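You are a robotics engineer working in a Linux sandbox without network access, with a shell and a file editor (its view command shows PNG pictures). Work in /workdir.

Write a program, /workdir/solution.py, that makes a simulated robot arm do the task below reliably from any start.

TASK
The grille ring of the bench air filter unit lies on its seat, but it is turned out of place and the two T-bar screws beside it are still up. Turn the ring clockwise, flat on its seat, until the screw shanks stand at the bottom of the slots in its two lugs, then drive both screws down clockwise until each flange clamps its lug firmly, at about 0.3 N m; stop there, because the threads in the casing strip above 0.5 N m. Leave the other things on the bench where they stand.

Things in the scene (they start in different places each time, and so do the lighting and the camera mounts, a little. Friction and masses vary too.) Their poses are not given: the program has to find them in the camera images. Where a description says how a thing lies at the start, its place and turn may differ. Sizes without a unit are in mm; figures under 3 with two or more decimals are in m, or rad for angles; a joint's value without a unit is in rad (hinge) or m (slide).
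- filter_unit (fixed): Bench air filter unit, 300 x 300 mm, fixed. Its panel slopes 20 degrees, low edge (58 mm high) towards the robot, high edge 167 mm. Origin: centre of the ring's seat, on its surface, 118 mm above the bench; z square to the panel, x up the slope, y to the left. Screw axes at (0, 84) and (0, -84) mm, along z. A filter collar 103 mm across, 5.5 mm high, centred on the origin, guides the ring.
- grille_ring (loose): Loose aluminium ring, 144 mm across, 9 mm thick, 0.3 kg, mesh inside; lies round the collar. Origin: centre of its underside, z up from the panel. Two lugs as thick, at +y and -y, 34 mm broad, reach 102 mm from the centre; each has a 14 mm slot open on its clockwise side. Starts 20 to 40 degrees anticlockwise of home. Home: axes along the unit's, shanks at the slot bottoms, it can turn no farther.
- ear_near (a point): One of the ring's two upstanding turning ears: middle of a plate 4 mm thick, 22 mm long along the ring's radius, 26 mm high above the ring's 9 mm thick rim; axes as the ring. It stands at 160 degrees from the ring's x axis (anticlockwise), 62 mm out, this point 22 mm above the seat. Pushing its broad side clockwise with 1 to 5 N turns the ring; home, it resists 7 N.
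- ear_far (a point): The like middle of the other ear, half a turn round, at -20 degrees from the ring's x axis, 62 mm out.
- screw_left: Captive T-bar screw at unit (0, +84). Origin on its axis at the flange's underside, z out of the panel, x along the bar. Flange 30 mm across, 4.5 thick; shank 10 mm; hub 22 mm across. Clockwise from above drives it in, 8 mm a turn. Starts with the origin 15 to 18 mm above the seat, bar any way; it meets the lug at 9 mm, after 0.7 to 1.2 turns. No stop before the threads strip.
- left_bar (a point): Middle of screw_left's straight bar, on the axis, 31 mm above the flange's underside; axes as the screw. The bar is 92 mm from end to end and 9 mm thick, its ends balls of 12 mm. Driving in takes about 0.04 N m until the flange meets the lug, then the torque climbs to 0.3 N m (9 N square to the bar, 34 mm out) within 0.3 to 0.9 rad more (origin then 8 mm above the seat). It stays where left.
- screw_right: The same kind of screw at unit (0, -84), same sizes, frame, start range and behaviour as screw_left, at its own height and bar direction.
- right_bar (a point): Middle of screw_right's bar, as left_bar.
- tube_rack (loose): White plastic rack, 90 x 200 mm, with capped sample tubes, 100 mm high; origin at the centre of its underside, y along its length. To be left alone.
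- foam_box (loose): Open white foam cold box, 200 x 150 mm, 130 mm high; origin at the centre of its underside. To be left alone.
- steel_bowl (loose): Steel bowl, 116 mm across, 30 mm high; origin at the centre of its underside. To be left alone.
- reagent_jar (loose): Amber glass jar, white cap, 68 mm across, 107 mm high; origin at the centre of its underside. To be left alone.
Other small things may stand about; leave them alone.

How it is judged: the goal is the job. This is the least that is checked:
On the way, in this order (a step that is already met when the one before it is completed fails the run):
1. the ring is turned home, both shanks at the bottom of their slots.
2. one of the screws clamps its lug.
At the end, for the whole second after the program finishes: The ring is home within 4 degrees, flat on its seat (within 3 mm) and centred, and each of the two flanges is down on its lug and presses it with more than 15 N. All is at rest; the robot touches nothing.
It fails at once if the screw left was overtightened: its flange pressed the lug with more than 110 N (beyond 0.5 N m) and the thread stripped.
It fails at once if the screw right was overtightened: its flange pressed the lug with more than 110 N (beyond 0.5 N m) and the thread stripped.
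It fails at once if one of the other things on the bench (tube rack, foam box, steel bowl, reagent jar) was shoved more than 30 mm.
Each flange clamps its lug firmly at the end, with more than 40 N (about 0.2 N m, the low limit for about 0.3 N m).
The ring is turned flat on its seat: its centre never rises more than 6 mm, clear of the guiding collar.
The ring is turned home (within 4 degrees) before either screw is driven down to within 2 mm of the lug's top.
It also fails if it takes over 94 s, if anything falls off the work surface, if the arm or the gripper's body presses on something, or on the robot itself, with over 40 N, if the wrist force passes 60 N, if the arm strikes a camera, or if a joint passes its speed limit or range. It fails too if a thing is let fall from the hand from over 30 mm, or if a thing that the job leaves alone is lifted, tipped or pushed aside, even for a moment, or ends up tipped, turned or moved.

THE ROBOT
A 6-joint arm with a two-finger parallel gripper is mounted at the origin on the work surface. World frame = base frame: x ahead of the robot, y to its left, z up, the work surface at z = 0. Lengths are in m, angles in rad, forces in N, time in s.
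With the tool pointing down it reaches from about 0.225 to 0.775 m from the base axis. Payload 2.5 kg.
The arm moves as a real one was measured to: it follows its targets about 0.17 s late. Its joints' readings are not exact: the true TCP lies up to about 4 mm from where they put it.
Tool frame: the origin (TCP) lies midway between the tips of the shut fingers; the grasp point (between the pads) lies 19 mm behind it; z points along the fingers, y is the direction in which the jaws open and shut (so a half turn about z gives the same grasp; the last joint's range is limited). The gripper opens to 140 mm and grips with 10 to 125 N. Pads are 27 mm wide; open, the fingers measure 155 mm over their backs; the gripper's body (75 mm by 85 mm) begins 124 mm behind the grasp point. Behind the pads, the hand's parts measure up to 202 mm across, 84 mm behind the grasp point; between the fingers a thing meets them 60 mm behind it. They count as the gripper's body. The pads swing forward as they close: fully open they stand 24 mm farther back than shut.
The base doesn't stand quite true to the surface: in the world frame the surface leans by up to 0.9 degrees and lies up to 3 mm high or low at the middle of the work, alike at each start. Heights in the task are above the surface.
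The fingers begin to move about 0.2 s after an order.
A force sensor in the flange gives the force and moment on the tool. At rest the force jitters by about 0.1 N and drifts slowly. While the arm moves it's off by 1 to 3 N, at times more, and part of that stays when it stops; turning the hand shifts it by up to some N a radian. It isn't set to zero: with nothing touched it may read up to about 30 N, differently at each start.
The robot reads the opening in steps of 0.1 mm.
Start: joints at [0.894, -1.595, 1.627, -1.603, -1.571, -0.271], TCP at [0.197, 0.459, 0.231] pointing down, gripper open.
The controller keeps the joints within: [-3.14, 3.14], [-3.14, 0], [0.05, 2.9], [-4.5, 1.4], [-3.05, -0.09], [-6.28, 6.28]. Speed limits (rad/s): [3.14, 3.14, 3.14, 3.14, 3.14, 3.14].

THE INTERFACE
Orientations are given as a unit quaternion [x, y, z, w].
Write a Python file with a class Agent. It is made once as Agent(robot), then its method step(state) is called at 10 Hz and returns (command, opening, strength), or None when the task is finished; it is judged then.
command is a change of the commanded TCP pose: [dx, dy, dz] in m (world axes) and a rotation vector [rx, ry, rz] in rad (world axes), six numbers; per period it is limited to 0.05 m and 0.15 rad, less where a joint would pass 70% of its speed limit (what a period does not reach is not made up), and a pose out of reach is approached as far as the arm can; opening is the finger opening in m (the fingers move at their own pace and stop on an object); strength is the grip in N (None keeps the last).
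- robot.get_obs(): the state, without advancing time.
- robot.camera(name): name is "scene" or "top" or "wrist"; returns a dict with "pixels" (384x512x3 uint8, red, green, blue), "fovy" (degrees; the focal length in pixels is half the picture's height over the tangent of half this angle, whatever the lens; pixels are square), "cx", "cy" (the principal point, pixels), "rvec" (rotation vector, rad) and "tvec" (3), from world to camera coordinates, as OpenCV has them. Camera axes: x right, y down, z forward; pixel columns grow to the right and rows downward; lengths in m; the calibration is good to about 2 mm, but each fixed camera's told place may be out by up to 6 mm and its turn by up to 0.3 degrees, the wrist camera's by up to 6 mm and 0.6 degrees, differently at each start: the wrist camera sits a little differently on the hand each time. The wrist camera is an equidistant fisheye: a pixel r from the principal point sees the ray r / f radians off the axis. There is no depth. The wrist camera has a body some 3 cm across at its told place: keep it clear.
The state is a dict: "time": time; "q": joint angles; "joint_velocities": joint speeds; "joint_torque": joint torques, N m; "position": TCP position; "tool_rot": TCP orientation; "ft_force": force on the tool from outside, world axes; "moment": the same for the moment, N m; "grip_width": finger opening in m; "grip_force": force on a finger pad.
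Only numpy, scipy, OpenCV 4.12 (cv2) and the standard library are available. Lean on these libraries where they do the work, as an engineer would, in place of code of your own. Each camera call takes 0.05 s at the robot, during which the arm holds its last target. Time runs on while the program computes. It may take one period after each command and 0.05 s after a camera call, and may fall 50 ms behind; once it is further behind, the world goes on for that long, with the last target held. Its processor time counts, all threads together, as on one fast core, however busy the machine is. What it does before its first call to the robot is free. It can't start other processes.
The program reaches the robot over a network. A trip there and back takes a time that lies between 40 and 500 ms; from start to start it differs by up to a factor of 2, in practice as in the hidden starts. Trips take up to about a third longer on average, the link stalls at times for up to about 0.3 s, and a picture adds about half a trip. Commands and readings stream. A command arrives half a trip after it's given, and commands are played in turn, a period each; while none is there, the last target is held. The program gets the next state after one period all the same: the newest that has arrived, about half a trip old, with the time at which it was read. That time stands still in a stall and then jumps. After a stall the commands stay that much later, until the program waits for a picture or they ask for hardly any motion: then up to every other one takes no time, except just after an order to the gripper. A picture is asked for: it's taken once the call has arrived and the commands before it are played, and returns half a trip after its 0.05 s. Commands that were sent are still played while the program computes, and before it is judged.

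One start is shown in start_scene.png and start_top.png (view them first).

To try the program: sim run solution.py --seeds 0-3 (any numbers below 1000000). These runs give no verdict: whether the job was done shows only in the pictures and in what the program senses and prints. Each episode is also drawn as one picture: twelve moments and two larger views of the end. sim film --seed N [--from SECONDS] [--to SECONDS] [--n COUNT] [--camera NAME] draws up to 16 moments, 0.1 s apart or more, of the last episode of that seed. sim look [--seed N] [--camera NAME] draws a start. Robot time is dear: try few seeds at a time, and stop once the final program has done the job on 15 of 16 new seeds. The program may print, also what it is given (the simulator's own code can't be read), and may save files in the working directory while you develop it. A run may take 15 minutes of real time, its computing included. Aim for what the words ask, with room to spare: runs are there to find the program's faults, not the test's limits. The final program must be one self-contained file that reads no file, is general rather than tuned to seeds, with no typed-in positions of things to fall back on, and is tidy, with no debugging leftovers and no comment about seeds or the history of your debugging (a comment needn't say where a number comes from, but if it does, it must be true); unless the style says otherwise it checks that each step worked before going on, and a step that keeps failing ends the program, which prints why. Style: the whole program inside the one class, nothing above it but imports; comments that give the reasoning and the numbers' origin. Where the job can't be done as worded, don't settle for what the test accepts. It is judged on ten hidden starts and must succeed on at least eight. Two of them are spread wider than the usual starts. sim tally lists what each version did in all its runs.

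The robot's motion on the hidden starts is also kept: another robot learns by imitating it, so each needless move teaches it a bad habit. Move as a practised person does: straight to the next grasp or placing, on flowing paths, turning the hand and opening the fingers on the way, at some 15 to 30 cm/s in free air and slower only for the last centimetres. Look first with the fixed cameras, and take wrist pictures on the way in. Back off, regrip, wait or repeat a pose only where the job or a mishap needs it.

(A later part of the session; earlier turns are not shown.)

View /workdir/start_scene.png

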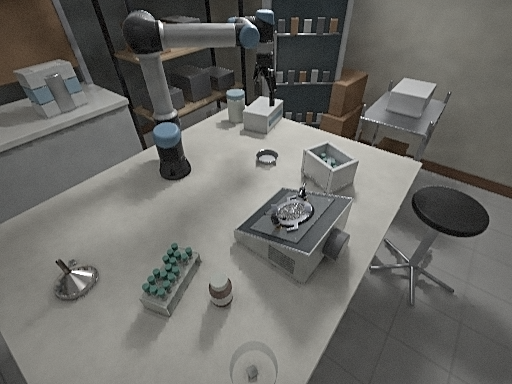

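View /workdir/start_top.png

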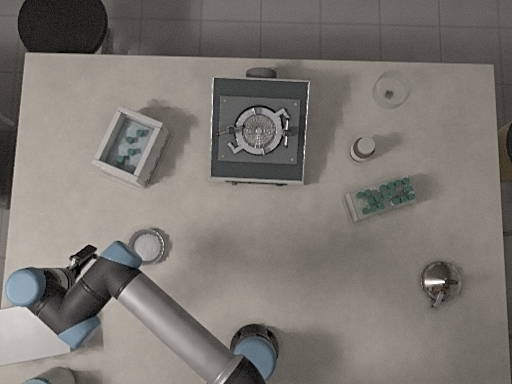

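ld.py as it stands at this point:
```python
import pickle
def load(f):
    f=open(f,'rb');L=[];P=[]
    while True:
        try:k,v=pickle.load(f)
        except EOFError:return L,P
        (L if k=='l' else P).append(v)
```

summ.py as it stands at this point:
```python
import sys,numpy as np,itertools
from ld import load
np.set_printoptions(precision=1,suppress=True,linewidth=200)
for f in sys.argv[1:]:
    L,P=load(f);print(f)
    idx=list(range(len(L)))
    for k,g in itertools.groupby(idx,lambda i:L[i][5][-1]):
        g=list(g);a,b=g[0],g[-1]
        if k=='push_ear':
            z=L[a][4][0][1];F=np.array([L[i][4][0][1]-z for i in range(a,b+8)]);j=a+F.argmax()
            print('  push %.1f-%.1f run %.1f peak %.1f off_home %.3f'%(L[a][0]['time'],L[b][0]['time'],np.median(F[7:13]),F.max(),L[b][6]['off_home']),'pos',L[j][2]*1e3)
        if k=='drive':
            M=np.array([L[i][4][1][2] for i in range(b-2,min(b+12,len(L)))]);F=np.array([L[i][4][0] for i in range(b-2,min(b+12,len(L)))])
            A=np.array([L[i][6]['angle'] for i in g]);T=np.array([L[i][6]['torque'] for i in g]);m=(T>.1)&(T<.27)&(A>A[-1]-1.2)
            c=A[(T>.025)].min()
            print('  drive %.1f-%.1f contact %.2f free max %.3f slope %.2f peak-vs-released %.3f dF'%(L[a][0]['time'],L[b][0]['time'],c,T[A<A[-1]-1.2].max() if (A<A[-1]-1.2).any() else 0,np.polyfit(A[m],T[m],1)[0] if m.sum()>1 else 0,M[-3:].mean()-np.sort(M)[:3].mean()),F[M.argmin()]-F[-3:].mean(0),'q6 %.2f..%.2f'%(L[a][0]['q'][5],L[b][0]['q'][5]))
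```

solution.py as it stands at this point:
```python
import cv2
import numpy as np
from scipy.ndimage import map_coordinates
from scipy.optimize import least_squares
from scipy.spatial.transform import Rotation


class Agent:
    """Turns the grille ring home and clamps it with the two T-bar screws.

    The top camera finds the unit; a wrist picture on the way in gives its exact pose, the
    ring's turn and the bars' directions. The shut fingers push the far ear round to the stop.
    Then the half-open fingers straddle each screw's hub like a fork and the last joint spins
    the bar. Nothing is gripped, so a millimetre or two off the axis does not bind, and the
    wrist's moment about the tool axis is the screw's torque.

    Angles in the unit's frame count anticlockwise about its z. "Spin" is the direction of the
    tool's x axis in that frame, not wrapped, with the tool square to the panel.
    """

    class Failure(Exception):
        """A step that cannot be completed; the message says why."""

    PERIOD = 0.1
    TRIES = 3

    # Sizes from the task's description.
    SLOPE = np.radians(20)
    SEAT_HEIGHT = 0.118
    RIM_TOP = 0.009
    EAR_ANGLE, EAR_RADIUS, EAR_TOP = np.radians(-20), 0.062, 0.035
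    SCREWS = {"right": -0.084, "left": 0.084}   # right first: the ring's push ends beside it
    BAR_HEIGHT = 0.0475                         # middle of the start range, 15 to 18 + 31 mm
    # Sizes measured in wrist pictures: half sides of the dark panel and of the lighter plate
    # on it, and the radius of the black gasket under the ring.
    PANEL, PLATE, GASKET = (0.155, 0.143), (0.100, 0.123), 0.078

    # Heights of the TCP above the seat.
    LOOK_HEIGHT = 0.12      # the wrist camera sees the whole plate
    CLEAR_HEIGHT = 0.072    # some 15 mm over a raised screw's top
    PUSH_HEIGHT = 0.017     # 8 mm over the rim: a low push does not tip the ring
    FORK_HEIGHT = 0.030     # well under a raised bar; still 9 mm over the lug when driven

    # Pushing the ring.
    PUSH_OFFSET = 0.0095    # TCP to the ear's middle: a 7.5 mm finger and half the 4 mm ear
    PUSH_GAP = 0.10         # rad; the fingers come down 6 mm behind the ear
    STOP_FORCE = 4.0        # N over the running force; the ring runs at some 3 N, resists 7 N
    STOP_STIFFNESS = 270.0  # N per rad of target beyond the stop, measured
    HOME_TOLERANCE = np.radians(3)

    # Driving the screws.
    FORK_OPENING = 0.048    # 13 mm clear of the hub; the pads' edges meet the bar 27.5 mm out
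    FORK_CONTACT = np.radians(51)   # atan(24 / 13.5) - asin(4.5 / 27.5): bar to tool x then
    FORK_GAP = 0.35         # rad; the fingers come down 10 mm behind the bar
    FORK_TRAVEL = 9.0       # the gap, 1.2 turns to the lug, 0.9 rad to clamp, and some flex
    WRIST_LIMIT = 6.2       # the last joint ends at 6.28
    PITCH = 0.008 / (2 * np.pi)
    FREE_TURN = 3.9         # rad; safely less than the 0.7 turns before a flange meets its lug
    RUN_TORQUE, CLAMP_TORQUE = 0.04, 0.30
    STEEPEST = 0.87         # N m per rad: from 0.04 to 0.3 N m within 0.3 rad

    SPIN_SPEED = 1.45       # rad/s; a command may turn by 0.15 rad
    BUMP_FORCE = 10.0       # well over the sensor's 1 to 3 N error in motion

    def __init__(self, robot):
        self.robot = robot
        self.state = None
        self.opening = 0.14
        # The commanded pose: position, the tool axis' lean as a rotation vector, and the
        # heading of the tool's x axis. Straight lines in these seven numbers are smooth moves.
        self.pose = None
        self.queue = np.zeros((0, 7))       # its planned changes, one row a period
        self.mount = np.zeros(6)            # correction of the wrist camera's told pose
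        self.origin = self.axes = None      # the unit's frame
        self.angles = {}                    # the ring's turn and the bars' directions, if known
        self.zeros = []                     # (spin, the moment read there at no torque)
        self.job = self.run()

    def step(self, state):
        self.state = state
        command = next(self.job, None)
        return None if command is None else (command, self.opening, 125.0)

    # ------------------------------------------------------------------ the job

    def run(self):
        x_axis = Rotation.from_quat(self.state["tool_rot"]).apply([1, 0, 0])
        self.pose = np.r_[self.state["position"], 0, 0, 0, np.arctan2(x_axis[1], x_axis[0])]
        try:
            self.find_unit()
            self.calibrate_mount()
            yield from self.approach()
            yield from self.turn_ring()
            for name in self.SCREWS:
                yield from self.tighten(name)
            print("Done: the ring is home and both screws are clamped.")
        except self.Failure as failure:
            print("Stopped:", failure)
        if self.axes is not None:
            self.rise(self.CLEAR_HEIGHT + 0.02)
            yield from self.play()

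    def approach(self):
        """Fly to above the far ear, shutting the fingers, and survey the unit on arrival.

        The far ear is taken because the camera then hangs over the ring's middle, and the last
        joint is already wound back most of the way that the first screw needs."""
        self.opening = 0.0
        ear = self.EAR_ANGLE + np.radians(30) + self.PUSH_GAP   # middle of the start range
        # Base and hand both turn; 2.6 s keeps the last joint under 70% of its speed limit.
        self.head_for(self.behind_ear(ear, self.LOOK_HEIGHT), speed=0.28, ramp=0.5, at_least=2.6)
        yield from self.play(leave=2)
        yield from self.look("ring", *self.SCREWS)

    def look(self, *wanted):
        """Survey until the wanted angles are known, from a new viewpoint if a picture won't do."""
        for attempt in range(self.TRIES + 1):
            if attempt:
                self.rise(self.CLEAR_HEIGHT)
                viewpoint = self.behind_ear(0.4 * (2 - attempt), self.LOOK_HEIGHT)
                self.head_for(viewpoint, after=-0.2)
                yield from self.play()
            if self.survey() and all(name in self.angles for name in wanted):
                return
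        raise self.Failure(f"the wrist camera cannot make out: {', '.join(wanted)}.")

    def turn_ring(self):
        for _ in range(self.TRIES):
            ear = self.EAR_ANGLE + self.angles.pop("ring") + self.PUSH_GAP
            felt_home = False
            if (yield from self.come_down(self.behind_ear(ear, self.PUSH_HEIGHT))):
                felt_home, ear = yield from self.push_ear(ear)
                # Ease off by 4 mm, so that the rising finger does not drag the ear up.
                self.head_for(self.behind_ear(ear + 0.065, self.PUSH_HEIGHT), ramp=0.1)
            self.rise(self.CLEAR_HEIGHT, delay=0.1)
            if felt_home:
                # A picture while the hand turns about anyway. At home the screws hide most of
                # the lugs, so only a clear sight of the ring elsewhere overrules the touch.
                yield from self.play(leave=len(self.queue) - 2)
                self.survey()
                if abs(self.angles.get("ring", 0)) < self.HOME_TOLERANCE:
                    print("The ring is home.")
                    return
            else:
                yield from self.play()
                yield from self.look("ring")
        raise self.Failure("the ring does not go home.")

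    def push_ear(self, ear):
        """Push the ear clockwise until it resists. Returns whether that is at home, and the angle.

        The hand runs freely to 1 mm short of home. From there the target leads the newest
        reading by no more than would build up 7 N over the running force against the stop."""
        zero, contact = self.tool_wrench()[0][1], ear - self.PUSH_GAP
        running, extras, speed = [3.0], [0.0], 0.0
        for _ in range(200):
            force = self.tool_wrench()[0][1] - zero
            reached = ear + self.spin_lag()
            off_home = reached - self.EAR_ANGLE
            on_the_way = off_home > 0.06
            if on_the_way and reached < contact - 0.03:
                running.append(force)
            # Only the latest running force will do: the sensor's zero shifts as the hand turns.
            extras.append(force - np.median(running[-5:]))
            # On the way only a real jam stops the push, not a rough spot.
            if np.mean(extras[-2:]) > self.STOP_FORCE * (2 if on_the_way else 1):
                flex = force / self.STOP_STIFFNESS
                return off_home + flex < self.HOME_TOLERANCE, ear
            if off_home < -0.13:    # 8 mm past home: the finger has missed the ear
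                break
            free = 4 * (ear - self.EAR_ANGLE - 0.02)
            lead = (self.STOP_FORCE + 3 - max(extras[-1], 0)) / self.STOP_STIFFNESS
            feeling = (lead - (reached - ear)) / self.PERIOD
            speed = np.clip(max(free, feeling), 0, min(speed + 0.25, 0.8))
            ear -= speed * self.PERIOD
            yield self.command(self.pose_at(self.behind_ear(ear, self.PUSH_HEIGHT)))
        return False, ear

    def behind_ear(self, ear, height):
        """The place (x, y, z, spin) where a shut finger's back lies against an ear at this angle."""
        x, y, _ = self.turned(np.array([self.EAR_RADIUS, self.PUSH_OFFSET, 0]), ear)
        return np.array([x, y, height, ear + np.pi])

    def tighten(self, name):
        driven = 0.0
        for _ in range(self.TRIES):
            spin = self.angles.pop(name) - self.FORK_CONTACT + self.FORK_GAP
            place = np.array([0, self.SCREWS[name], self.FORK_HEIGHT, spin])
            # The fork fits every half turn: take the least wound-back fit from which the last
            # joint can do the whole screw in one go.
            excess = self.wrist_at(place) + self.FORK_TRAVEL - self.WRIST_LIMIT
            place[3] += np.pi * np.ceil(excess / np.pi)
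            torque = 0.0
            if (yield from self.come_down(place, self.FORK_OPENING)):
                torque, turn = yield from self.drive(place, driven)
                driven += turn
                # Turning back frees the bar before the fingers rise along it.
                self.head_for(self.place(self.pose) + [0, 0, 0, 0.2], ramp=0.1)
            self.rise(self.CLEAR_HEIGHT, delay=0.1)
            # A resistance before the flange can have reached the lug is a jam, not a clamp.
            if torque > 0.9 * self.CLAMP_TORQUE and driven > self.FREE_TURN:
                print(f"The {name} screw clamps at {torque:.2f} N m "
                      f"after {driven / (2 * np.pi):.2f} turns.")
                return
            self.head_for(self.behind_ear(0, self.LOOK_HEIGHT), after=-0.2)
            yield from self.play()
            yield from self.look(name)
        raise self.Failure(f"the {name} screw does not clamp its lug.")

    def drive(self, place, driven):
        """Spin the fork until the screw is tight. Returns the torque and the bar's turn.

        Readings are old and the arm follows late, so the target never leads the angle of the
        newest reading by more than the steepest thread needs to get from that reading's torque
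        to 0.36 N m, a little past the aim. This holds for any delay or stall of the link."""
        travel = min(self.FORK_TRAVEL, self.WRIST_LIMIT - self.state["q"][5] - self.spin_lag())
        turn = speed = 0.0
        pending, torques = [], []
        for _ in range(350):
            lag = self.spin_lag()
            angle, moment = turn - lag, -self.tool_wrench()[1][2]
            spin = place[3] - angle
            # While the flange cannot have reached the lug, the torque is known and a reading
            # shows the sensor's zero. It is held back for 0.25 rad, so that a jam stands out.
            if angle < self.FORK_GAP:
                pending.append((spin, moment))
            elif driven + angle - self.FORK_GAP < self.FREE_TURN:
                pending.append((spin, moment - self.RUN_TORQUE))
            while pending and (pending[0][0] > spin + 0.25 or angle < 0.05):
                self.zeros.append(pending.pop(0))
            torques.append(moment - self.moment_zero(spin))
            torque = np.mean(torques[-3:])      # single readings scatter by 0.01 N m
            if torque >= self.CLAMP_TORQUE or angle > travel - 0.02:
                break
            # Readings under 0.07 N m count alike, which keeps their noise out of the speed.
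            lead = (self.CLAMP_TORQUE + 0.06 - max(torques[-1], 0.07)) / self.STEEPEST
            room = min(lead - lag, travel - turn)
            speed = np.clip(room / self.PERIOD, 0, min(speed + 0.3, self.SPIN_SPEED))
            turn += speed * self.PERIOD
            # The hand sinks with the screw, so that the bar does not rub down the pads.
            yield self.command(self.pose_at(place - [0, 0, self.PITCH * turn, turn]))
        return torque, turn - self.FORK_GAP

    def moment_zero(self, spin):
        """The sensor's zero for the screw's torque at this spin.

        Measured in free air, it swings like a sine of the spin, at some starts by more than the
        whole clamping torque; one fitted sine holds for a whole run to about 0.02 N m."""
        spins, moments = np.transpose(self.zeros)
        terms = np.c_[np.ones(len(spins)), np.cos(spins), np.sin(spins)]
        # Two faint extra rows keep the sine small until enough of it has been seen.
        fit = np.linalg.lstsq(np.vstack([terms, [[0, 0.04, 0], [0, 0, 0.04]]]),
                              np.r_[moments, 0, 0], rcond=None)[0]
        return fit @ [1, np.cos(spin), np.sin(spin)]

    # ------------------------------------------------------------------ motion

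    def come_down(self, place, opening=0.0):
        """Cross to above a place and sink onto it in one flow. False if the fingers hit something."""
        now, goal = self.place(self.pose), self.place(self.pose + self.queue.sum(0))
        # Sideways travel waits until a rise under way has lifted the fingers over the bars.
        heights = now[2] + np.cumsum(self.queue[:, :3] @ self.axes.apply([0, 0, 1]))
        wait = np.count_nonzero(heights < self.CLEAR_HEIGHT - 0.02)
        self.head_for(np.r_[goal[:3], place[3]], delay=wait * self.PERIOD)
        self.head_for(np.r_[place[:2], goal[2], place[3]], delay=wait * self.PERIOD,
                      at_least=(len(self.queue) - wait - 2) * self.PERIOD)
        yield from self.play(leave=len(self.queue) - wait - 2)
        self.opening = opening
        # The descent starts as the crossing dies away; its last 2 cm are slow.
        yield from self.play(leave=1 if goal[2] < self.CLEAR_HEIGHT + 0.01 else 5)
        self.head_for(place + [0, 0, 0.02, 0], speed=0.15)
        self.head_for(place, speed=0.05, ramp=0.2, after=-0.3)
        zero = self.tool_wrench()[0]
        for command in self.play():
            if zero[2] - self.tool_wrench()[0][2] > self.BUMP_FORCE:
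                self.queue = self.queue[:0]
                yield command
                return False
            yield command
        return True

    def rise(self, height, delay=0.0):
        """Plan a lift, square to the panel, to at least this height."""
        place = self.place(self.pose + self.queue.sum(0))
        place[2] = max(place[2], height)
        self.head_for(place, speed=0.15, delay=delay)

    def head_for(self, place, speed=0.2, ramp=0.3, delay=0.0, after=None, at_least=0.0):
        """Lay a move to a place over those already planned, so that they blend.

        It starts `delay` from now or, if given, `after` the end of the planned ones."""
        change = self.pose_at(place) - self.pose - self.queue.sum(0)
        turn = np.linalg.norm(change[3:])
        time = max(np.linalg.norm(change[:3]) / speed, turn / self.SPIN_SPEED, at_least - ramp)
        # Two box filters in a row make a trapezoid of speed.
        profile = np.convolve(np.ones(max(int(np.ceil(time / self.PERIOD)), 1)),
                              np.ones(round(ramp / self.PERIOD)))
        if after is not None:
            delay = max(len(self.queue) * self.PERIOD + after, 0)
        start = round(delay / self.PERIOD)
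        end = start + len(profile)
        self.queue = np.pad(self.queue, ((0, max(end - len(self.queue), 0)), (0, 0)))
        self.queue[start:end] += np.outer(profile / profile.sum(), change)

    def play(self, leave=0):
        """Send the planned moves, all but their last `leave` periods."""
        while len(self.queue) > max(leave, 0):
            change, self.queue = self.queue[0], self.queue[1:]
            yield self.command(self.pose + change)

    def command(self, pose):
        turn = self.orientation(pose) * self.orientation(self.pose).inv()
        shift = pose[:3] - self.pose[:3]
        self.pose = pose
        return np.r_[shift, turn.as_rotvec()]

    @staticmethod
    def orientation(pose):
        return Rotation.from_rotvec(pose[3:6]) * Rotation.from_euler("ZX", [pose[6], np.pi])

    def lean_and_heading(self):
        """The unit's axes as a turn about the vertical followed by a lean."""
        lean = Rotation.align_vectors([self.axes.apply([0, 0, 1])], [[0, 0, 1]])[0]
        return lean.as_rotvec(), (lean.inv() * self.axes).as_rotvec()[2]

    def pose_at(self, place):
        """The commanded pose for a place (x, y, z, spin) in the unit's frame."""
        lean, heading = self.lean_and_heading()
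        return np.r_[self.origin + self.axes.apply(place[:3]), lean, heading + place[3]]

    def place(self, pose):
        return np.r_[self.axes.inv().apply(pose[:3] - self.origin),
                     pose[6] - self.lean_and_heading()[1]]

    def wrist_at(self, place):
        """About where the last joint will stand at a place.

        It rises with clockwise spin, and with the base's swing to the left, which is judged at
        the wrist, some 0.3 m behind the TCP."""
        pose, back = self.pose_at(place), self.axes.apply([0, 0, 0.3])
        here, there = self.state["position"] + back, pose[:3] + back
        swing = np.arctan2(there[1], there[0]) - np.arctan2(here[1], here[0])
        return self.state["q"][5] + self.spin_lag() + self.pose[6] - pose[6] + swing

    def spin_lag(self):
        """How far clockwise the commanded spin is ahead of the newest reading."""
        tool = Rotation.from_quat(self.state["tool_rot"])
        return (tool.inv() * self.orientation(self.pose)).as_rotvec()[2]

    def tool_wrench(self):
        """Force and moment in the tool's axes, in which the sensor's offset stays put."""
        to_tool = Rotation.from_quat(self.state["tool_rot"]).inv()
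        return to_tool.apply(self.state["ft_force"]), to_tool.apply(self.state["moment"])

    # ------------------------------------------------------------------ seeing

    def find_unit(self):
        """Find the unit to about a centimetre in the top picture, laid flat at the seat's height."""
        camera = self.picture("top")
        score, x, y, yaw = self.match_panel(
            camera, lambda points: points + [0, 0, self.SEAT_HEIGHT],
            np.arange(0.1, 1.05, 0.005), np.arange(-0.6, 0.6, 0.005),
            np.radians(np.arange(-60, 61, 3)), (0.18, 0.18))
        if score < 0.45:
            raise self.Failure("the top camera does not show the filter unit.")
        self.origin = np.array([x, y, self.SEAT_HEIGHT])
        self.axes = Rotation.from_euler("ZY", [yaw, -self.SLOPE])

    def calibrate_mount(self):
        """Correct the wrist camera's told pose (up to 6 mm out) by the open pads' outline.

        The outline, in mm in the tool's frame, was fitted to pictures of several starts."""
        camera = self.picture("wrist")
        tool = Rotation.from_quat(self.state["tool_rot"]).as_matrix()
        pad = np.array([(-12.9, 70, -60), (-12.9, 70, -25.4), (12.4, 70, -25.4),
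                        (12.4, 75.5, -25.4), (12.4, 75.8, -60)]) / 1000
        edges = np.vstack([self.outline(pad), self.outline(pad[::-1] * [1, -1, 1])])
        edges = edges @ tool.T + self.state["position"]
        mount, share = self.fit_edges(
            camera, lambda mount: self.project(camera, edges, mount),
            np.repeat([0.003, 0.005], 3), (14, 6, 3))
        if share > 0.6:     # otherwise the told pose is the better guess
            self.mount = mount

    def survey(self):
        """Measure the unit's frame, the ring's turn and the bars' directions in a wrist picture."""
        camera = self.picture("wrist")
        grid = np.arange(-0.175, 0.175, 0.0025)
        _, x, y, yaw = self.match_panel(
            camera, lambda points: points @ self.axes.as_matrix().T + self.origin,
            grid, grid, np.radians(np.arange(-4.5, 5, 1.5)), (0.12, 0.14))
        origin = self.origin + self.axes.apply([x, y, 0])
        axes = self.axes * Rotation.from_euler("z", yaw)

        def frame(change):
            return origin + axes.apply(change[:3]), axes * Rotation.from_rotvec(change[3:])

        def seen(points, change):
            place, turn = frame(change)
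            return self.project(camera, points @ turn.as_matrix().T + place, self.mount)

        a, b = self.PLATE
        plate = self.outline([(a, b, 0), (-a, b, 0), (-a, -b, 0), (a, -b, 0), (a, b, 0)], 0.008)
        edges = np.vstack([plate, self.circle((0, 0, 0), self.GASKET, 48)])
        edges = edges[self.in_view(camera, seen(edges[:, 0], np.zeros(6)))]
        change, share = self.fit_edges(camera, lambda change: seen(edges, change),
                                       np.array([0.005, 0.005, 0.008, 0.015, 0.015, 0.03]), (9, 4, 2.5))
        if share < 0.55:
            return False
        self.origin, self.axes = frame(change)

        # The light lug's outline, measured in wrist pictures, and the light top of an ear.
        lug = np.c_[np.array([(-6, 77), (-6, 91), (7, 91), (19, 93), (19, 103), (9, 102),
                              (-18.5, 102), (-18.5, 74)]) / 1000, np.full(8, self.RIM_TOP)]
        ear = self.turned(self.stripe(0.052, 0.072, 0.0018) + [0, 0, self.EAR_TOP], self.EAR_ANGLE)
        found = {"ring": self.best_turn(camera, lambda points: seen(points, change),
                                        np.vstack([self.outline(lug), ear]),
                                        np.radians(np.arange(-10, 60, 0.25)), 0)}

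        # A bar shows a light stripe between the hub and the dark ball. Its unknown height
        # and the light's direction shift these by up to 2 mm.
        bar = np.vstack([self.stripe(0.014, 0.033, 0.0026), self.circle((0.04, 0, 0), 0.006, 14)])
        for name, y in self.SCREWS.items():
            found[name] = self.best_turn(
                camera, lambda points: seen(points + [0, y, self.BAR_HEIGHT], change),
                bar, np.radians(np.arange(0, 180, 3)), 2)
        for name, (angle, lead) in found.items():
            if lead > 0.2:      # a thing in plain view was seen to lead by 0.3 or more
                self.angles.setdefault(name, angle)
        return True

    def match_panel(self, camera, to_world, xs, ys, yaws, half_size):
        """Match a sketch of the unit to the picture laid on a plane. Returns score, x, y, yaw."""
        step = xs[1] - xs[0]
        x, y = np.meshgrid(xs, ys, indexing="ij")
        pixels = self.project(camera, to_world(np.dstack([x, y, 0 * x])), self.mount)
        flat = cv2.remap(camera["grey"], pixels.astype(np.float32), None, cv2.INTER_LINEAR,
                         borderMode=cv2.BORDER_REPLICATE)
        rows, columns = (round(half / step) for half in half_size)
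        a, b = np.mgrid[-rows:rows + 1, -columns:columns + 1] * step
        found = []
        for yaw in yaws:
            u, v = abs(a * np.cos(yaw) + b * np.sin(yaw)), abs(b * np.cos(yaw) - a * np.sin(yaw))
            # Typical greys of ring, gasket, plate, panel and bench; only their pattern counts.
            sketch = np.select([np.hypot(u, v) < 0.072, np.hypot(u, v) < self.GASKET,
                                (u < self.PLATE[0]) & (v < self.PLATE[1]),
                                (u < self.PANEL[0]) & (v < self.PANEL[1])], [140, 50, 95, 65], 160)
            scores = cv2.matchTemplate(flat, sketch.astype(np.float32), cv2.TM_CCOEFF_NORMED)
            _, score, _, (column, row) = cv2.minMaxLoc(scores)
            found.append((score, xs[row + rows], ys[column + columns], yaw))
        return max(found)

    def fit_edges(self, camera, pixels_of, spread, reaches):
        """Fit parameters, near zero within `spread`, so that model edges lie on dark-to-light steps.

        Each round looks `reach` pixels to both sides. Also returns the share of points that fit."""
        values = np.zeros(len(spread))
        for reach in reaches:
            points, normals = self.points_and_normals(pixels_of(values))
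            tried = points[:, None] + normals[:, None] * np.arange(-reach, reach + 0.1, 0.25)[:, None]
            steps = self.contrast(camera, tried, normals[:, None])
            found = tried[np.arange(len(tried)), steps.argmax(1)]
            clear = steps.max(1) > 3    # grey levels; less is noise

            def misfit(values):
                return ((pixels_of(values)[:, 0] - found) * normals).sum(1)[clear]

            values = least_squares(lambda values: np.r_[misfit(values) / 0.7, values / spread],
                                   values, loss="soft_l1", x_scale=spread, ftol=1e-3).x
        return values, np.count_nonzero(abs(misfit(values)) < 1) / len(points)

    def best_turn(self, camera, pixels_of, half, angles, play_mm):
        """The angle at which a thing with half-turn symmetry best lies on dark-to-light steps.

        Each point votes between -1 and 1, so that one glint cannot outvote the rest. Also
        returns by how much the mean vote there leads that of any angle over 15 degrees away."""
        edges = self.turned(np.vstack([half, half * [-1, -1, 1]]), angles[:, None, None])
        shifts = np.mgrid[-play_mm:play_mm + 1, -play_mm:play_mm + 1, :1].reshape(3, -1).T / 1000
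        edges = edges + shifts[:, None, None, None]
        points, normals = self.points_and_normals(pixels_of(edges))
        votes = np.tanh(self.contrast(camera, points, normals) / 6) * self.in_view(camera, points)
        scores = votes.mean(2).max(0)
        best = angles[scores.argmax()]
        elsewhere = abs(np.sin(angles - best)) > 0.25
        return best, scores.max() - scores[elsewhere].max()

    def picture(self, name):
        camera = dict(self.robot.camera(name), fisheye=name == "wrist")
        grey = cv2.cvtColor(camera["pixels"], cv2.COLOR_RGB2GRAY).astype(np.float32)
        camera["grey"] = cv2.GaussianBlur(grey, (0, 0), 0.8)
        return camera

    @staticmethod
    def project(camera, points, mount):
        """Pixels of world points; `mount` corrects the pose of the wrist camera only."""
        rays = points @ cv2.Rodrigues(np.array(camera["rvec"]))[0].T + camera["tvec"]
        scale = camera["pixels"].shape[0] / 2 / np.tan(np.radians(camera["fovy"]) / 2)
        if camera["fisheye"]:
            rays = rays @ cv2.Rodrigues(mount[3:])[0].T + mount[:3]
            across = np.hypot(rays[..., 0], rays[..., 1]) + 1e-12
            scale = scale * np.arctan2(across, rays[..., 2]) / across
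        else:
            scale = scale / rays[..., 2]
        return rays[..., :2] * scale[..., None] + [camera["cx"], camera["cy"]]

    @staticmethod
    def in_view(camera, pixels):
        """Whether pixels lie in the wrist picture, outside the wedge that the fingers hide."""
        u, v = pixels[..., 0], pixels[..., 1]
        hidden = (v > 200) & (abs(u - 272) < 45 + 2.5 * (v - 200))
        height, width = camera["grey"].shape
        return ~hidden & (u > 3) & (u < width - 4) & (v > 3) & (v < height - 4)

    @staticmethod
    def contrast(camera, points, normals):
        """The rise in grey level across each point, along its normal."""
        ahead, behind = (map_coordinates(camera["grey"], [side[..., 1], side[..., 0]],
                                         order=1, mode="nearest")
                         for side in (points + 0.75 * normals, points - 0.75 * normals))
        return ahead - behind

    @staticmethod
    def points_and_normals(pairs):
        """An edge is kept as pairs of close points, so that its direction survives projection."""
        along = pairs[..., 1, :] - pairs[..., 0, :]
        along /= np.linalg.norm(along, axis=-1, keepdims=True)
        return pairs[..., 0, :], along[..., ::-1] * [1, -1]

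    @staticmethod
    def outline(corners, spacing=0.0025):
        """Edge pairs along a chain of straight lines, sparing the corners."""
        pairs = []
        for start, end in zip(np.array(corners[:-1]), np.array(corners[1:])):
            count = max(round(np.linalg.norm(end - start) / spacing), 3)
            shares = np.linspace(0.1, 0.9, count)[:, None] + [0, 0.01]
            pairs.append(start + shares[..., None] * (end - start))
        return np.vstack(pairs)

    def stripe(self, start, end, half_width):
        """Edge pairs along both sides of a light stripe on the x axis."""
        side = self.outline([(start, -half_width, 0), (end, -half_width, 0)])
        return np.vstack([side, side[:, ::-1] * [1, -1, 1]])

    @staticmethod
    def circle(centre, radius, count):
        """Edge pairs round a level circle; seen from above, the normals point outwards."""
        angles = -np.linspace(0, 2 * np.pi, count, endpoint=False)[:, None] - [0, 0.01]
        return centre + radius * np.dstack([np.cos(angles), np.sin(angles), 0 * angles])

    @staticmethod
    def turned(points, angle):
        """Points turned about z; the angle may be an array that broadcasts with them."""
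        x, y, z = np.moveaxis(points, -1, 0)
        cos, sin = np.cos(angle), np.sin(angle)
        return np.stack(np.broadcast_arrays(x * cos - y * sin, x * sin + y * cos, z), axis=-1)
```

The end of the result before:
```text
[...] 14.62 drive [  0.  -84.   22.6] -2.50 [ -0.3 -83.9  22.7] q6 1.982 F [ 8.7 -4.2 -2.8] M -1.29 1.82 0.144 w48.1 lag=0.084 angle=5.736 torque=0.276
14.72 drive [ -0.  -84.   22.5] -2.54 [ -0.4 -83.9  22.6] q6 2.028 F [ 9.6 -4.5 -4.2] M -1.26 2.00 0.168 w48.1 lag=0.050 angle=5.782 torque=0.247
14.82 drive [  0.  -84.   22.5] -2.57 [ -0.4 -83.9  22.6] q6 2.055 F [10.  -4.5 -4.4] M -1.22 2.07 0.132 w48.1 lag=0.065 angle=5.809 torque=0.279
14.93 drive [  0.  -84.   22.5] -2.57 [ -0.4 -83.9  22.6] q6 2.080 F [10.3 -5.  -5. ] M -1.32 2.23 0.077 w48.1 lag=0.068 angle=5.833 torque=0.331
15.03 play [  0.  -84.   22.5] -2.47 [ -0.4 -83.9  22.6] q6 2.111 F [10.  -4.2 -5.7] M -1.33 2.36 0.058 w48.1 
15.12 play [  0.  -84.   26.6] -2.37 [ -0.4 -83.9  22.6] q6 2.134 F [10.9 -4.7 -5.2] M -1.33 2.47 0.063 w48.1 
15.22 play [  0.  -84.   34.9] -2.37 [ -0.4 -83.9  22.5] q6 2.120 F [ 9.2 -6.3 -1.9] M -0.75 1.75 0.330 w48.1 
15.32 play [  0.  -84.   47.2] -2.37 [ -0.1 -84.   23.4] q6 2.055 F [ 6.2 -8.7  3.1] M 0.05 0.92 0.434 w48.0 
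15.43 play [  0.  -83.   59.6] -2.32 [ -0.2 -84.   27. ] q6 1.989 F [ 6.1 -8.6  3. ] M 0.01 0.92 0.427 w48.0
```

```bash
cd /workdir; cat > extra1.txt <<'E'

_B2 = Agent
class Agent(_B2):
    _l = {}
    def drive(s, place, d):
        r = yield from super().drive(place, d)
        s._last = s.place(s.pose)[3]
        return r
    def recheck(s, name, n):
        last = s._l[name]
        last += np.pi*np.round((s.place(s.pose)[3]-last)/np.pi)
        p = np.array([0, s.SCREWS[name], 0.022, last+0.25])
        yield from s.come_down(p, s.FORK_OPENING)
        out = []
        for i in range(n+8):
            if i < n: p[3] -= 0.01
            sp = s.place(s.pose)[3]+s.spin_lag()
            out.append('%.3f:%.2f' % (last-sp, -s.tool_wrench()[1][2]-s.moment_zero(sp)))
            yield s.command(s.pose_at(p))
        s._l[name] = min(p[3], last)
        print('recheck', name, *out[10:])
        s.head_for(s.place(s.pose) + [0, 0, 0, 0.2], ramp=0.1); s.rise(s.CLEAR_HEIGHT, delay=0.1)
    def tighten(s, name):
        yield from super().tighten(name)
        s._l[name] = s._last
        if name == 'left':
            yield from s.recheck('left', 28)
            yield from s.recheck('right', 36)
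E
cat solution.py wrap.txt extra1.txt > dev.py; sim run dev.py --seeds 2-3
```

```text
seed 2: ran (43.63 s, 0.17 s of it while the program computed)
  peaks (forces smoothed over 0.04 s; joint_speed as a share of its limit): {'wrist_N': 8.09, 'joint_speed': 0.5}
  printed:
    coarse [640.  15. 118.] mount share 1.00
    /workdir/data/r224024_247.pk mount [0.7 5.5 0.5 0.6 2.7 6. ]
    survey t=2.7 True [629.9  15.4 118.3] [-11.4 -19.6   0.2] 21.2(0.59) 90.0(0.49) 141.0(0.48) share 0.87
    survey t=6.5 True [629.   15.7 118.4] [-11.3 -20.   -0.3] 0.2(0.25) 90.0(0.54) 141.0(0.47) share 0.86
    The ring is home.
    The right screw clamps at 0.32 N m after 1.01 turns.
    The left screw clamps at 0.31 N m after 1.16 turns.
    recheck left -0.174:-0.00 -0.164:-0.00 -0.154:0.01 -0.144:0.01 -0.134:-0.00 -0.124:-0.01 -0.114:-0.02 -0.104:0.02 -0.094:0.01 -0.084:-0.00 -0.074:-0.00 -0.064:-0.00 -0.054:0.02 -0.044:0.02 -0.034:0.05 -0.024:0.10 -0.014:0.24 -0.004:0.36 0.005:0.39 0.015:0.36 0.024:0.38 0.028:0.38 0.029:0.36 0.029:0.37 0.029:0.37 0.030:0.38
    recheck right -0.174:0.00 -0.164:-0.01 -0.154:-0.00 -0.144:0.00 -0.134:-0.01 -0.124:0.01 -0.114:-0.00 -0.104:0.00 -0.094:-0.00 -0.084:0.01 -0.074:0.00 -0.064:0.01 -0.054:0.00 -0.044:0.00 -0.034:0.02 -0.024:0.08 -0.014:0.22 -0.004:0.36 0.006:0.36 0.016:0.39 0.026:0.43 0.036:0.41 0.046:0.39 0.056:0.41 0.066:0.42 0.076:0.46 0.086:0.44 0.096:0.42 0.104:0.46 0.108:0.48 0.109:0.43 0.109:0.44 0.110:0.43 0.110:0.44
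    Done: the ring is home and both screws are clamped.
seed 3: ran (43.78 s, 0.17 s of it while the program computed)
  peaks (forces smoothed over 0.04 s; joint_speed as a share of its limit): {'wrist_N': 10.18, 'joint_speed': 0.54}
  printed:
    coarse [590.  10. 118.] mount share 1.00
    /workdir/data/r224024_2784.pk mount [-0.3  1.7 -3.5 -1.4 -0.5 -3. ]
    survey t=2.6 True [584.2  16.2 119. ] [  2.3 -19.7   0.4] 23.2(0.47) 165.0(0.48) 78.0(0.55) share 0.88
    survey t=6.3 True [584.1  16.4 118.9] [  2.5 -19.9  -0.4] 0.2(0.23) 165.0(0.57) 78.0(0.53) share 0.91
    The ring is home.
    The right screw clamps at 0.31 N m after 1.23 turns.
    The left screw clamps at 0.31 N m after 0.98 turns.
    recheck left -0.172:-0.01 -0.162:-0.01 -0.152:-0.01 -0.142:-0.01 -0.132:-0.01 -0.122:-0.02 -0.112:0.00 -0.102:-0.00 -0.092:-0.00 -0.082:-0.01 -0.072:0.00 -0.062:0.01 -0.052:0.04 -0.042:0.05 -0.032:0.09 -0.022:0.19 -0.013:0.31 -0.002:0.28 0.008:0.33 0.018:0.36 0.025:0.33 0.028:0.34 0.029:0.33 0.030:0.34 0.030:0.34 0.030:0.33
    recheck right -0.172:-0.01 -0.162:-0.00 -0.152:0.01 -0.142:0.00 -0.132:0.01 -0.122:0.00 -0.112:-0.02 -0.102:-0.02 -0.092:-0.01 -0.082:0.00 -0.072:-0.02 -0.062:0.00 -0.052:0.01 -0.043:0.05 -0.033:0.14 -0.022:0.31 -0.012:0.36 -0.003:0.43 0.007:0.36 0.017:0.38 0.027:0.42 0.037:0.44 0.048:0.46 0.057:0.41 0.067:0.48 0.078:0.49 0.087:0.43 0.097:0.43 0.105:0.47 0.108:0.50 0.109:0.48 0.109:0.47 0.109:0.47 0.109:0.47
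    Done: the ring is home and both screws are clamped.
seed 2 drawn, picture: /workdir/pics/film_20_2.png
seed 3 drawn, picture: /workdir/pics/film_20_3.png
2 run
```

```bash
cd /workdir; python3 - <<'E'
s=open('solution.py').read()
def rep(a,b):
    global s
    assert s.count(a)==1,a
    s=s.replace(a,b)
rep("    RUN_TORQUE, CLAMP_TORQUE = 0.04, 0.30\n","    RUN_TORQUE = 0.04\n    STOP_TORQUE = 0.275     # the commands still under way then were measured to add about 0.03\n    TOP_TORQUE = 0.33       # what the steepest thread could reach before a reading tells of it\n")
rep("if torque > 0.9 * self.CLAMP_TORQUE and","if torque >= self.STOP_TORQUE and")
rep("torque >= self.CLAMP_TORQUE or","torque >= self.STOP_TORQUE or")
rep("to 0.36 N m, a little past the aim. This holds","to TOP_TORQUE. This holds")
rep('''of the link."""
        travel''','''of the link.
        `driven` and `known` are the turn made and the torque met in earlier tries."""
        free = self.FORK_GAP + self.FREE_TURN - driven
        travel''')
rep("elif driven + angle - self.FORK_GAP < self.FREE_TURN:","elif angle < free:")
rep("def drive(self, place, driven):","def drive(self, place, driven, known):")
rep('''            lead = (self.CLAMP_TORQUE + 0.06 - max(torques[-1], 0.07)) / self.STEEPEST
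''','''            lead = (self.TOP_TORQUE - max(torques[-1], known, 0.07)) / self.STEEPEST
            if torques[-1] < 0.2:
                lead += np.clip(0.15 * (free - turn), 0, 0.2)   # brisk while far from the lug
''')
rep("        driven = 0.0\n","        driven = known = 0.0\n")
rep("self.drive(place, driven)","self.drive(place, driven, known)")
rep('''            if torque >= self.STOP_TORQUE and driven > self.FREE_TURN:
                print(f"The {name} screw clamps at {torque:.2f} N m "
                      f"after {driven / (2 * np.pi):.2f} turns.")
                return
''','''            if driven > self.FREE_TURN:
                if torque >= self.STOP_TORQUE:
                    print(f"The {name} screw is tight after {driven / (2 * np.pi):.2f} turns "
                          f"(stopped on reading {torque:.2f} N m).")
                    return
                known = max(known, torque)
''')
open('solution.py','w').write(s)
s=open('summ.py').read()
s=s.replace("M[-3:].mean()-np.sort(M)[:3].mean()","peak(L,b)")
s=s.replace("for f in sys","""def peak(L,b):
    # torque at the peak against a sine fitted to the whole run (free air + free running)
    sp=np.array([l[1][3]+l[3] for l in L]);mz=np.array([l[4][1][2] for l in L]);ang=np.array([l[6].get('angle',0) if l[5][-1]=='drive' else 0 for l in L])
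    run=(ang>.6)&(ang<4.4);air=np.array([l[2][2]>.045 and l[5][1]!='approach' for l in L]);u=run|air
    X=np.c_[1+0*sp,np.cos(sp),np.sin(sp),run];c=np.linalg.lstsq(X[u],mz[u],rcond=None)[0];T=X[:,:3]@c[:3]-mz
    return np.convolve(T[b-2:b+7],np.ones(3)/3,'valid').max()
for f in sys""").replace("peak-vs-released","peak")
open('summ.py','w').write(s)
E
cat solution.py wrap.txt > dev.py; sim run dev.py --seeds 7-12 | grep -v drawn; python3 summ.py $(ls -t data/r*|head -6)
```

```text
seed 7: ran (31.14 s, 0.17 s of it while the program computed)
  peaks (forces smoothed over 0.04 s; joint_speed as a share of its limit): {'wrist_N': 6.9, 'joint_speed': 0.51}
  printed:
    coarse [560.   0. 118.] mount share 1.00
    /workdir/data/r224106_1650.pk mount [-1.5  2.1 -3.1 -1.3  0.3 -3.3]
    survey t=2.5 True [559.    8.2 118.1] [ -7.6 -20.    0.6] 36.2(0.48) 114.0(0.57) 69.0(0.68) share 0.87
    survey t=6.8 True [558.3   7.3 118.1] [ -7.4 -20.   -0.2] 0.0(0.21) 117.0(0.43) 69.0(0.63) share 0.92
    The ring is home.
    The right screw is tight after 1.07 turns (stopped on reading 0.28 N m).
    The left screw is tight after 0.95 turns (stopped on reading 0.28 N m).
    Done: the ring is home and both screws are clamped.
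seed 8: ran (32.18 s, 0.16 s of it while the program computed)
  peaks (forces smoothed over 0.04 s; joint_speed as a share of its limit): {'wrist_N': 9.04, 'joint_speed': 0.53}
  printed:
    coarse [510.  65. 118.] mount share 0.91
    /workdir/data/r224106_257.pk mount [-2.8  3.4 -2.3  0.1  5.   5. ]
    survey t=2.5 True [509.1  73.2 118.2] [  8.5 -19.7   0. ] 27.8(0.56) 114.0(0.47) 165.0(0.31) share 0.90
    survey t=6.4 True [508.2  73.3 118.2] [  8.5 -19.8  -0.3] 0.0(0.22) 114.0(0.67) 165.0(0.43) share 0.91
    The ring is home.
    The right screw is tight after 1.08 turns (stopped on reading 0.28 N m).
    The left screw is tight after 1.22 turns (stopped on reading 0.28 N m).
    Done: the ring is home and both screws are clamped.
seed 9: ran (31.17 s, 0.14 s of it while the program computed)
  peaks (forces smoothed over 0.04 s; joint_speed as a share of its limit): {'wrist_N': 9.25, 'joint_speed': 0.57}
  printed:
    coarse [555.  -5. 118.] mount share 1.00
    /workdir/data/r224106_2888.pk mount [ 2.2  1.2 -2.4  1.3  1.1  1.1]
    survey t=2.6 True [542.5  -4.  119.7] [  8.3 -19.5   0.1] 38.8(0.60) 120.0(0.54) 177.0(0.56) share 0.87
    survey t=6.8 True [541.9  -3.9 120.2] [  8.3 -19.6   0. ] 0.2(0.16) 120.0(0.59) 177.0(0.01) share 0.89
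    The ring is home.
    The right screw is tight after 1.09 turns (stopped on reading 0.28 N m).
    The left screw is tight after 1.25 turns (stopped on reading 0.28 N m).
    Done: the ring is home and both screws are clamped.
seed 10: ran (29.26 s, 0.16 s of it while the program computed)
  peaks (forces smoothed over 0.04 s; joint_speed as a share of its limit): {'wrist_N': 10.93, 'joint_speed': 0.5}
  printed:
    coarse [520.  45. 118.] mount share 1.00
    /workdir/data/r224106_2178.pk mount [-3.8  4.1  2.1  0.4 -1.6 -2.9]
    survey t=2.6 True [518.3  46.4 118.1] [ -9.9 -19.6   0.2] 36.8(0.50) 48.0(0.45) 123.0(0.49) share 0.86
    survey t=6.7 True [518.3  46.4 118.1] [ -9.8 -19.7  -0.5] 0.2(0.23) 51.0(0.36) 120.0(0.41) share 0.88
    The ring is home.
    The right screw is tight after 0.90 turns (stopped on reading 0.29 N m).
    The left screw is tight after 1.10 turns (stopped on reading 0.29 N m).
    Done: the ring is home and both screws are clamped.
seed 11: ran (28.04 s, 0.13 s of it while the program computed)
  peaks (forces smoothed over 0.04 s; joint_speed as a share of its limit): {'wrist_N': 9.77, 'joint_speed': 0.55}
  printed:
    coarse [520. -55. 118.] mount share 0.99
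    /workdir/data/r224135_4525.pk mount [ 1.4  4.8  2.3 -2.2  3.9  2. ]
    survey t=2.6 True [522.7 -49.4 121. ] [-13.1 -19.2   0.3] 23.8(0.64) 93.0(0.33) 51.0(0.38) share 0.82
    survey t=6.6 True [521.2 -49.  120.3] [-13. -20.  -0.] 0.2(0.32) 96.0(0.43) 51.0(0.58) share 0.88
    The ring is home.
    The right screw is tight after 1.02 turns (stopped on reading 0.28 N m).
    The left screw is tight after 0.89 turns (stopped on reading 0.28 N m).
    Done: the ring is home and both screws are clamped.
seed 12: ran (27.46 s, 0.13 s of it while the program computed)
  peaks (forces smoothed over 0.04 s; joint_speed as a share of its limit): {'wrist_N': 9.02, 'joint_speed': 0.48}
  printed:
    coarse [580. 145. 118.] mount share 0.99
    /workdir/data/r224137_2950.pk mount [-0.3  0.  -5.5 -0.2 -2.5  5.1]
    survey t=2.5 True [574.8 143.1 116.9] [ -8.7 -20.   -0.7] 22.8(0.80) 63.0(0.48) 57.0(0.52) share 0.88
    survey t=6.4 True [574.4 142.4 117.3] [ -8.7 -19.9  -0.6] 0.2(0.18) 63.0(0.32) 57.0(0.52) share 0.87
    The ring is home.
    The right screw is tight after 0.93 turns (stopped on reading 0.29 N m).
    The left screw is tight after 0.92 turns (stopped on reading 0.28 N m).
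    Done: the ring is home and both screws are clamped.
6 run
data/r224137_2950.pk
  push 4.0-6.1 run 1.8 peak 6.7 off_home -0.037 pos [ 61.6 -14.3  17.3]
  drive 8.3-14.1 contact 0.44 free max 0.075 slope 0.37 peak 0.307 dF [ 4.9  6.3 -6. ] q6 -3.67..2.47
  drive 19.5-25.3 contact 0.44 free max 0.077 slope 0.26 peak 0.317 dF [ 7.6  1.4 -6.9] q6 -3.23..2.82
data/r224135_4525.pk
  push 4.1-6.3 run -0.8 peak 6.2 off_home -0.044 pos [ 61.6 -14.5  17.4]
  drive 8.8-15.1 contact 0.45 free max 0.076 slope 0.28 peak 0.300 dF [ 5.2  2.4 -6.2] q6 -4.59..2.09
  drive 20.4-25.9 contact 0.45 free max 0.069 slope 0.33 peak 0.279 dF [ 4.9  1.3 -3.5] q6 -3.44..2.45
data/r224106_257.pk
  push 3.9-6.1 run 4.0 peak 10.4 off_home -0.032 pos [ 61.7 -13.9  17.2]
  drive 8.9-15.6 contact 0.19 free max 0.090 slope 0.34 peak 0.303 dF [-0.6  3.5 -5.5] q6 -5.13..1.92
  drive 22.3-30.0 contact 0.44 free max 0.058 slope 0.35 peak 0.289 dF [ 6.2  1.8 -7. ] q6 -5.61..2.34
data/r224106_2888.pk
  push 4.0-6.5 run -1.4 peak 3.6 off_home -0.035 pos [ 61.6 -13.8  17.2]
  drive 9.3-16.3 contact 0.56 free max 0.062 slope 0.38 peak 0.294 dF [ 1.4  2.8 -4.7] q6 -5.36..1.80
  drive 20.9-29.0 contact 0.42 free max 0.064 slope 0.40 peak 0.296 dF [-4.8 -1.5 -6.5] q6 -2.86..5.27
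data/r224106_1650.pk
  push 4.0-6.5 run 2.1 peak 7.7 off_home -0.032 pos [ 61.7 -13.8  17.4]
  drive 9.3-16.7 contact 0.44 free max 0.071 slope 0.36 peak 0.304 dF [ 0.6  2.  -6.3] q6 -4.90..2.13
  drive 22.3-28.9 contact 0.37 free max 0.062 slope 0.41 peak 0.299 dF [ 2.9  1.2 -4.9] q6 -3.74..2.50
data/r224106_2178.pk
  push 4.1-6.4 run 4.3 peak 10.7 off_home -0.022 pos [ 61.7 -13.4  17.3]
  drive 8.4-14.0 contact 0.43 free max 0.077 slope 0.25 peak 0.329 dF [ 3.2  8.1 -7.2] q6 -3.65..2.25
  drive 20.1-27.1 contact 0.43 free max 0.060 slope 0.36 peak 0.289 dF [ 9.2  1.3 -6.4] q6 -4.54..2.65
```

```bash
cd /workdir; cat > off3.py <<'E'
import glob,numpy as np,cv2
from ld import load
from solution import Agent
from scipy.spatial.transform import Rotation as R
class Rb:
    def camera(s,n): return s.c
class A(Agent):
    def match_panel(s,*a):
        r=super().match_panel(*a);s.m.append(round(r[0],2));return r
    def best_turn(s,*a):
        r=super().best_turn(*a);s.b.append((round(np.degrees(r[0])),round(float(r[1]),2)));return r
seen=set();ims=[];rng=np.random.default_rng(0)
for f in sorted(glob.glob('data/r*'))[::-1]:
    k=f.split('_')[1]
    if k in seen: continue
    seen.add(k);L,P=load(f);r=Rb();a=A(r);a.m=[];a.b=[]
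    r.c=P[0][1];a.find_unit();a.mount=P[2][5];o,ax=a.origin,a.axes
    r.c=P[2][1];a.survey();o1=a.origin;r.c=P[3][1];a.survey();out=(a.m[:],a.b[:]);err=[]
    for i in range(4):
        a.origin=o+rng.uniform(-.012,.012,3)*[1,1,.6];a.axes=ax*R.from_euler('z',rng.uniform(-3,3),degrees=True);r.c=P[2][1];ok=a.survey();err.append(round(float(np.linalg.norm(a.origin-o1)*1e3),1) if ok else None)
    print(k,*out,err)
    if k in('2888.pk','1041.pk','257.pk'): ims.append(np.hstack([p[1]['pixels'][:260,:,::-1] for p in P[1:4]]))
cv2.imwrite('m.png',np.vstack(ims))
E
python3 off3.py
```

View /workdir/m.png

```text
2950.pk [0.58, 0.61, 0.49] [(23, 0.8), (63, 0.48), (57, 0.52), (0, 0.18), (63, 0.32), (57, 0.52)] [0.1, 0.1, 0.1, 0.1]
4525.pk [0.77, 0.63, 0.53] [(24, 0.64), (93, 0.33), (51, 0.38), (0, 0.32), (96, 0.43), (51, 0.58)] [0.1, 0.1, 0.1, 0.0]
2888.pk [0.69, 0.61, 0.52] [(39, 0.6), (120, 0.54), (177, 0.56), (0, 0.16), (120, 0.59), (177, 0.01)] [0.0, 0.2, 0.1, 0.0]
257.pk [0.72, 0.64, 0.54] [(28, 0.56), (114, 0.47), (165, 0.31), (0, 0.22), (114, 0.67), (165, 0.43)] [0.1, 0.0, 0.0, 0.0]
2178.pk [0.69, 0.63, 0.52] [(37, 0.5), (48, 0.45), (123, 0.49), (0, 0.23), (51, 0.36), (120, 0.41)] [0.0, 0.1, 0.0, 0.0]
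1650.pk [0.73, 0.6, 0.48] [(36, 0.48), (114, 0.57), (69, 0.68), (0, 0.21), (117, 0.43), (69, 0.63)] [0.0, 0.1, 0.0, 0.1]
2784.pk [0.74, 0.61, 0.48] [(23, 0.47), (165, 0.48), (78, 0.55), (0, 0.23), (165, 0.57), (78, 0.53)] [0.1, 0.1, 0.1, 0.0]
247.pk [0.75, 0.56, 0.47] [(21, 0.59), (90, 0.49), (141, 0.48), (0, 0.25), (90, 0.54), (141, 0.47)] [0.1, 0.0, 0.0, 0.0]
2692.pk [0.73, 0.66, 0.54] [(26, 0.63), (162, 0.52), (87, 0.59), (0, 0.19), (162, 0.5), (87, 0.65)] [0.0, 0.1, 0.1, 0.0]
1041.pk [0.71, 0.58, 0.48] [(21, 0.59), (42, 0.53), (174, 0.44), (0, 0.16), (42, 0.32), (174, 0.16)] [0.0, 0.0, 0.0, 0.0]
7251.pk [0.63, 0.58, 0.47] [(24, 0.66), (105, 0.36), (60, 0.53), (0, 0.33), (105, 0.53), (60, 0.63)] [0.1, 0.1, 0.0, 0.0]
674.pk [0.8, 0.61, 0.54] [(28, 0.65), (177, 0.46), (105, 0.43), (1, 0.22), (177, 0.37), (105, 0.41)] [0.0, 0.0, 0.0, 0.0]
3235.pk [0.7, 0.61, 0.53] [(34, 0.6), (51, 0.48), (105, 0.52), (0, 0.2), (51, 0.51), (105, 0.53)] [0.1, 0.0, 0.0, 0.0]
```

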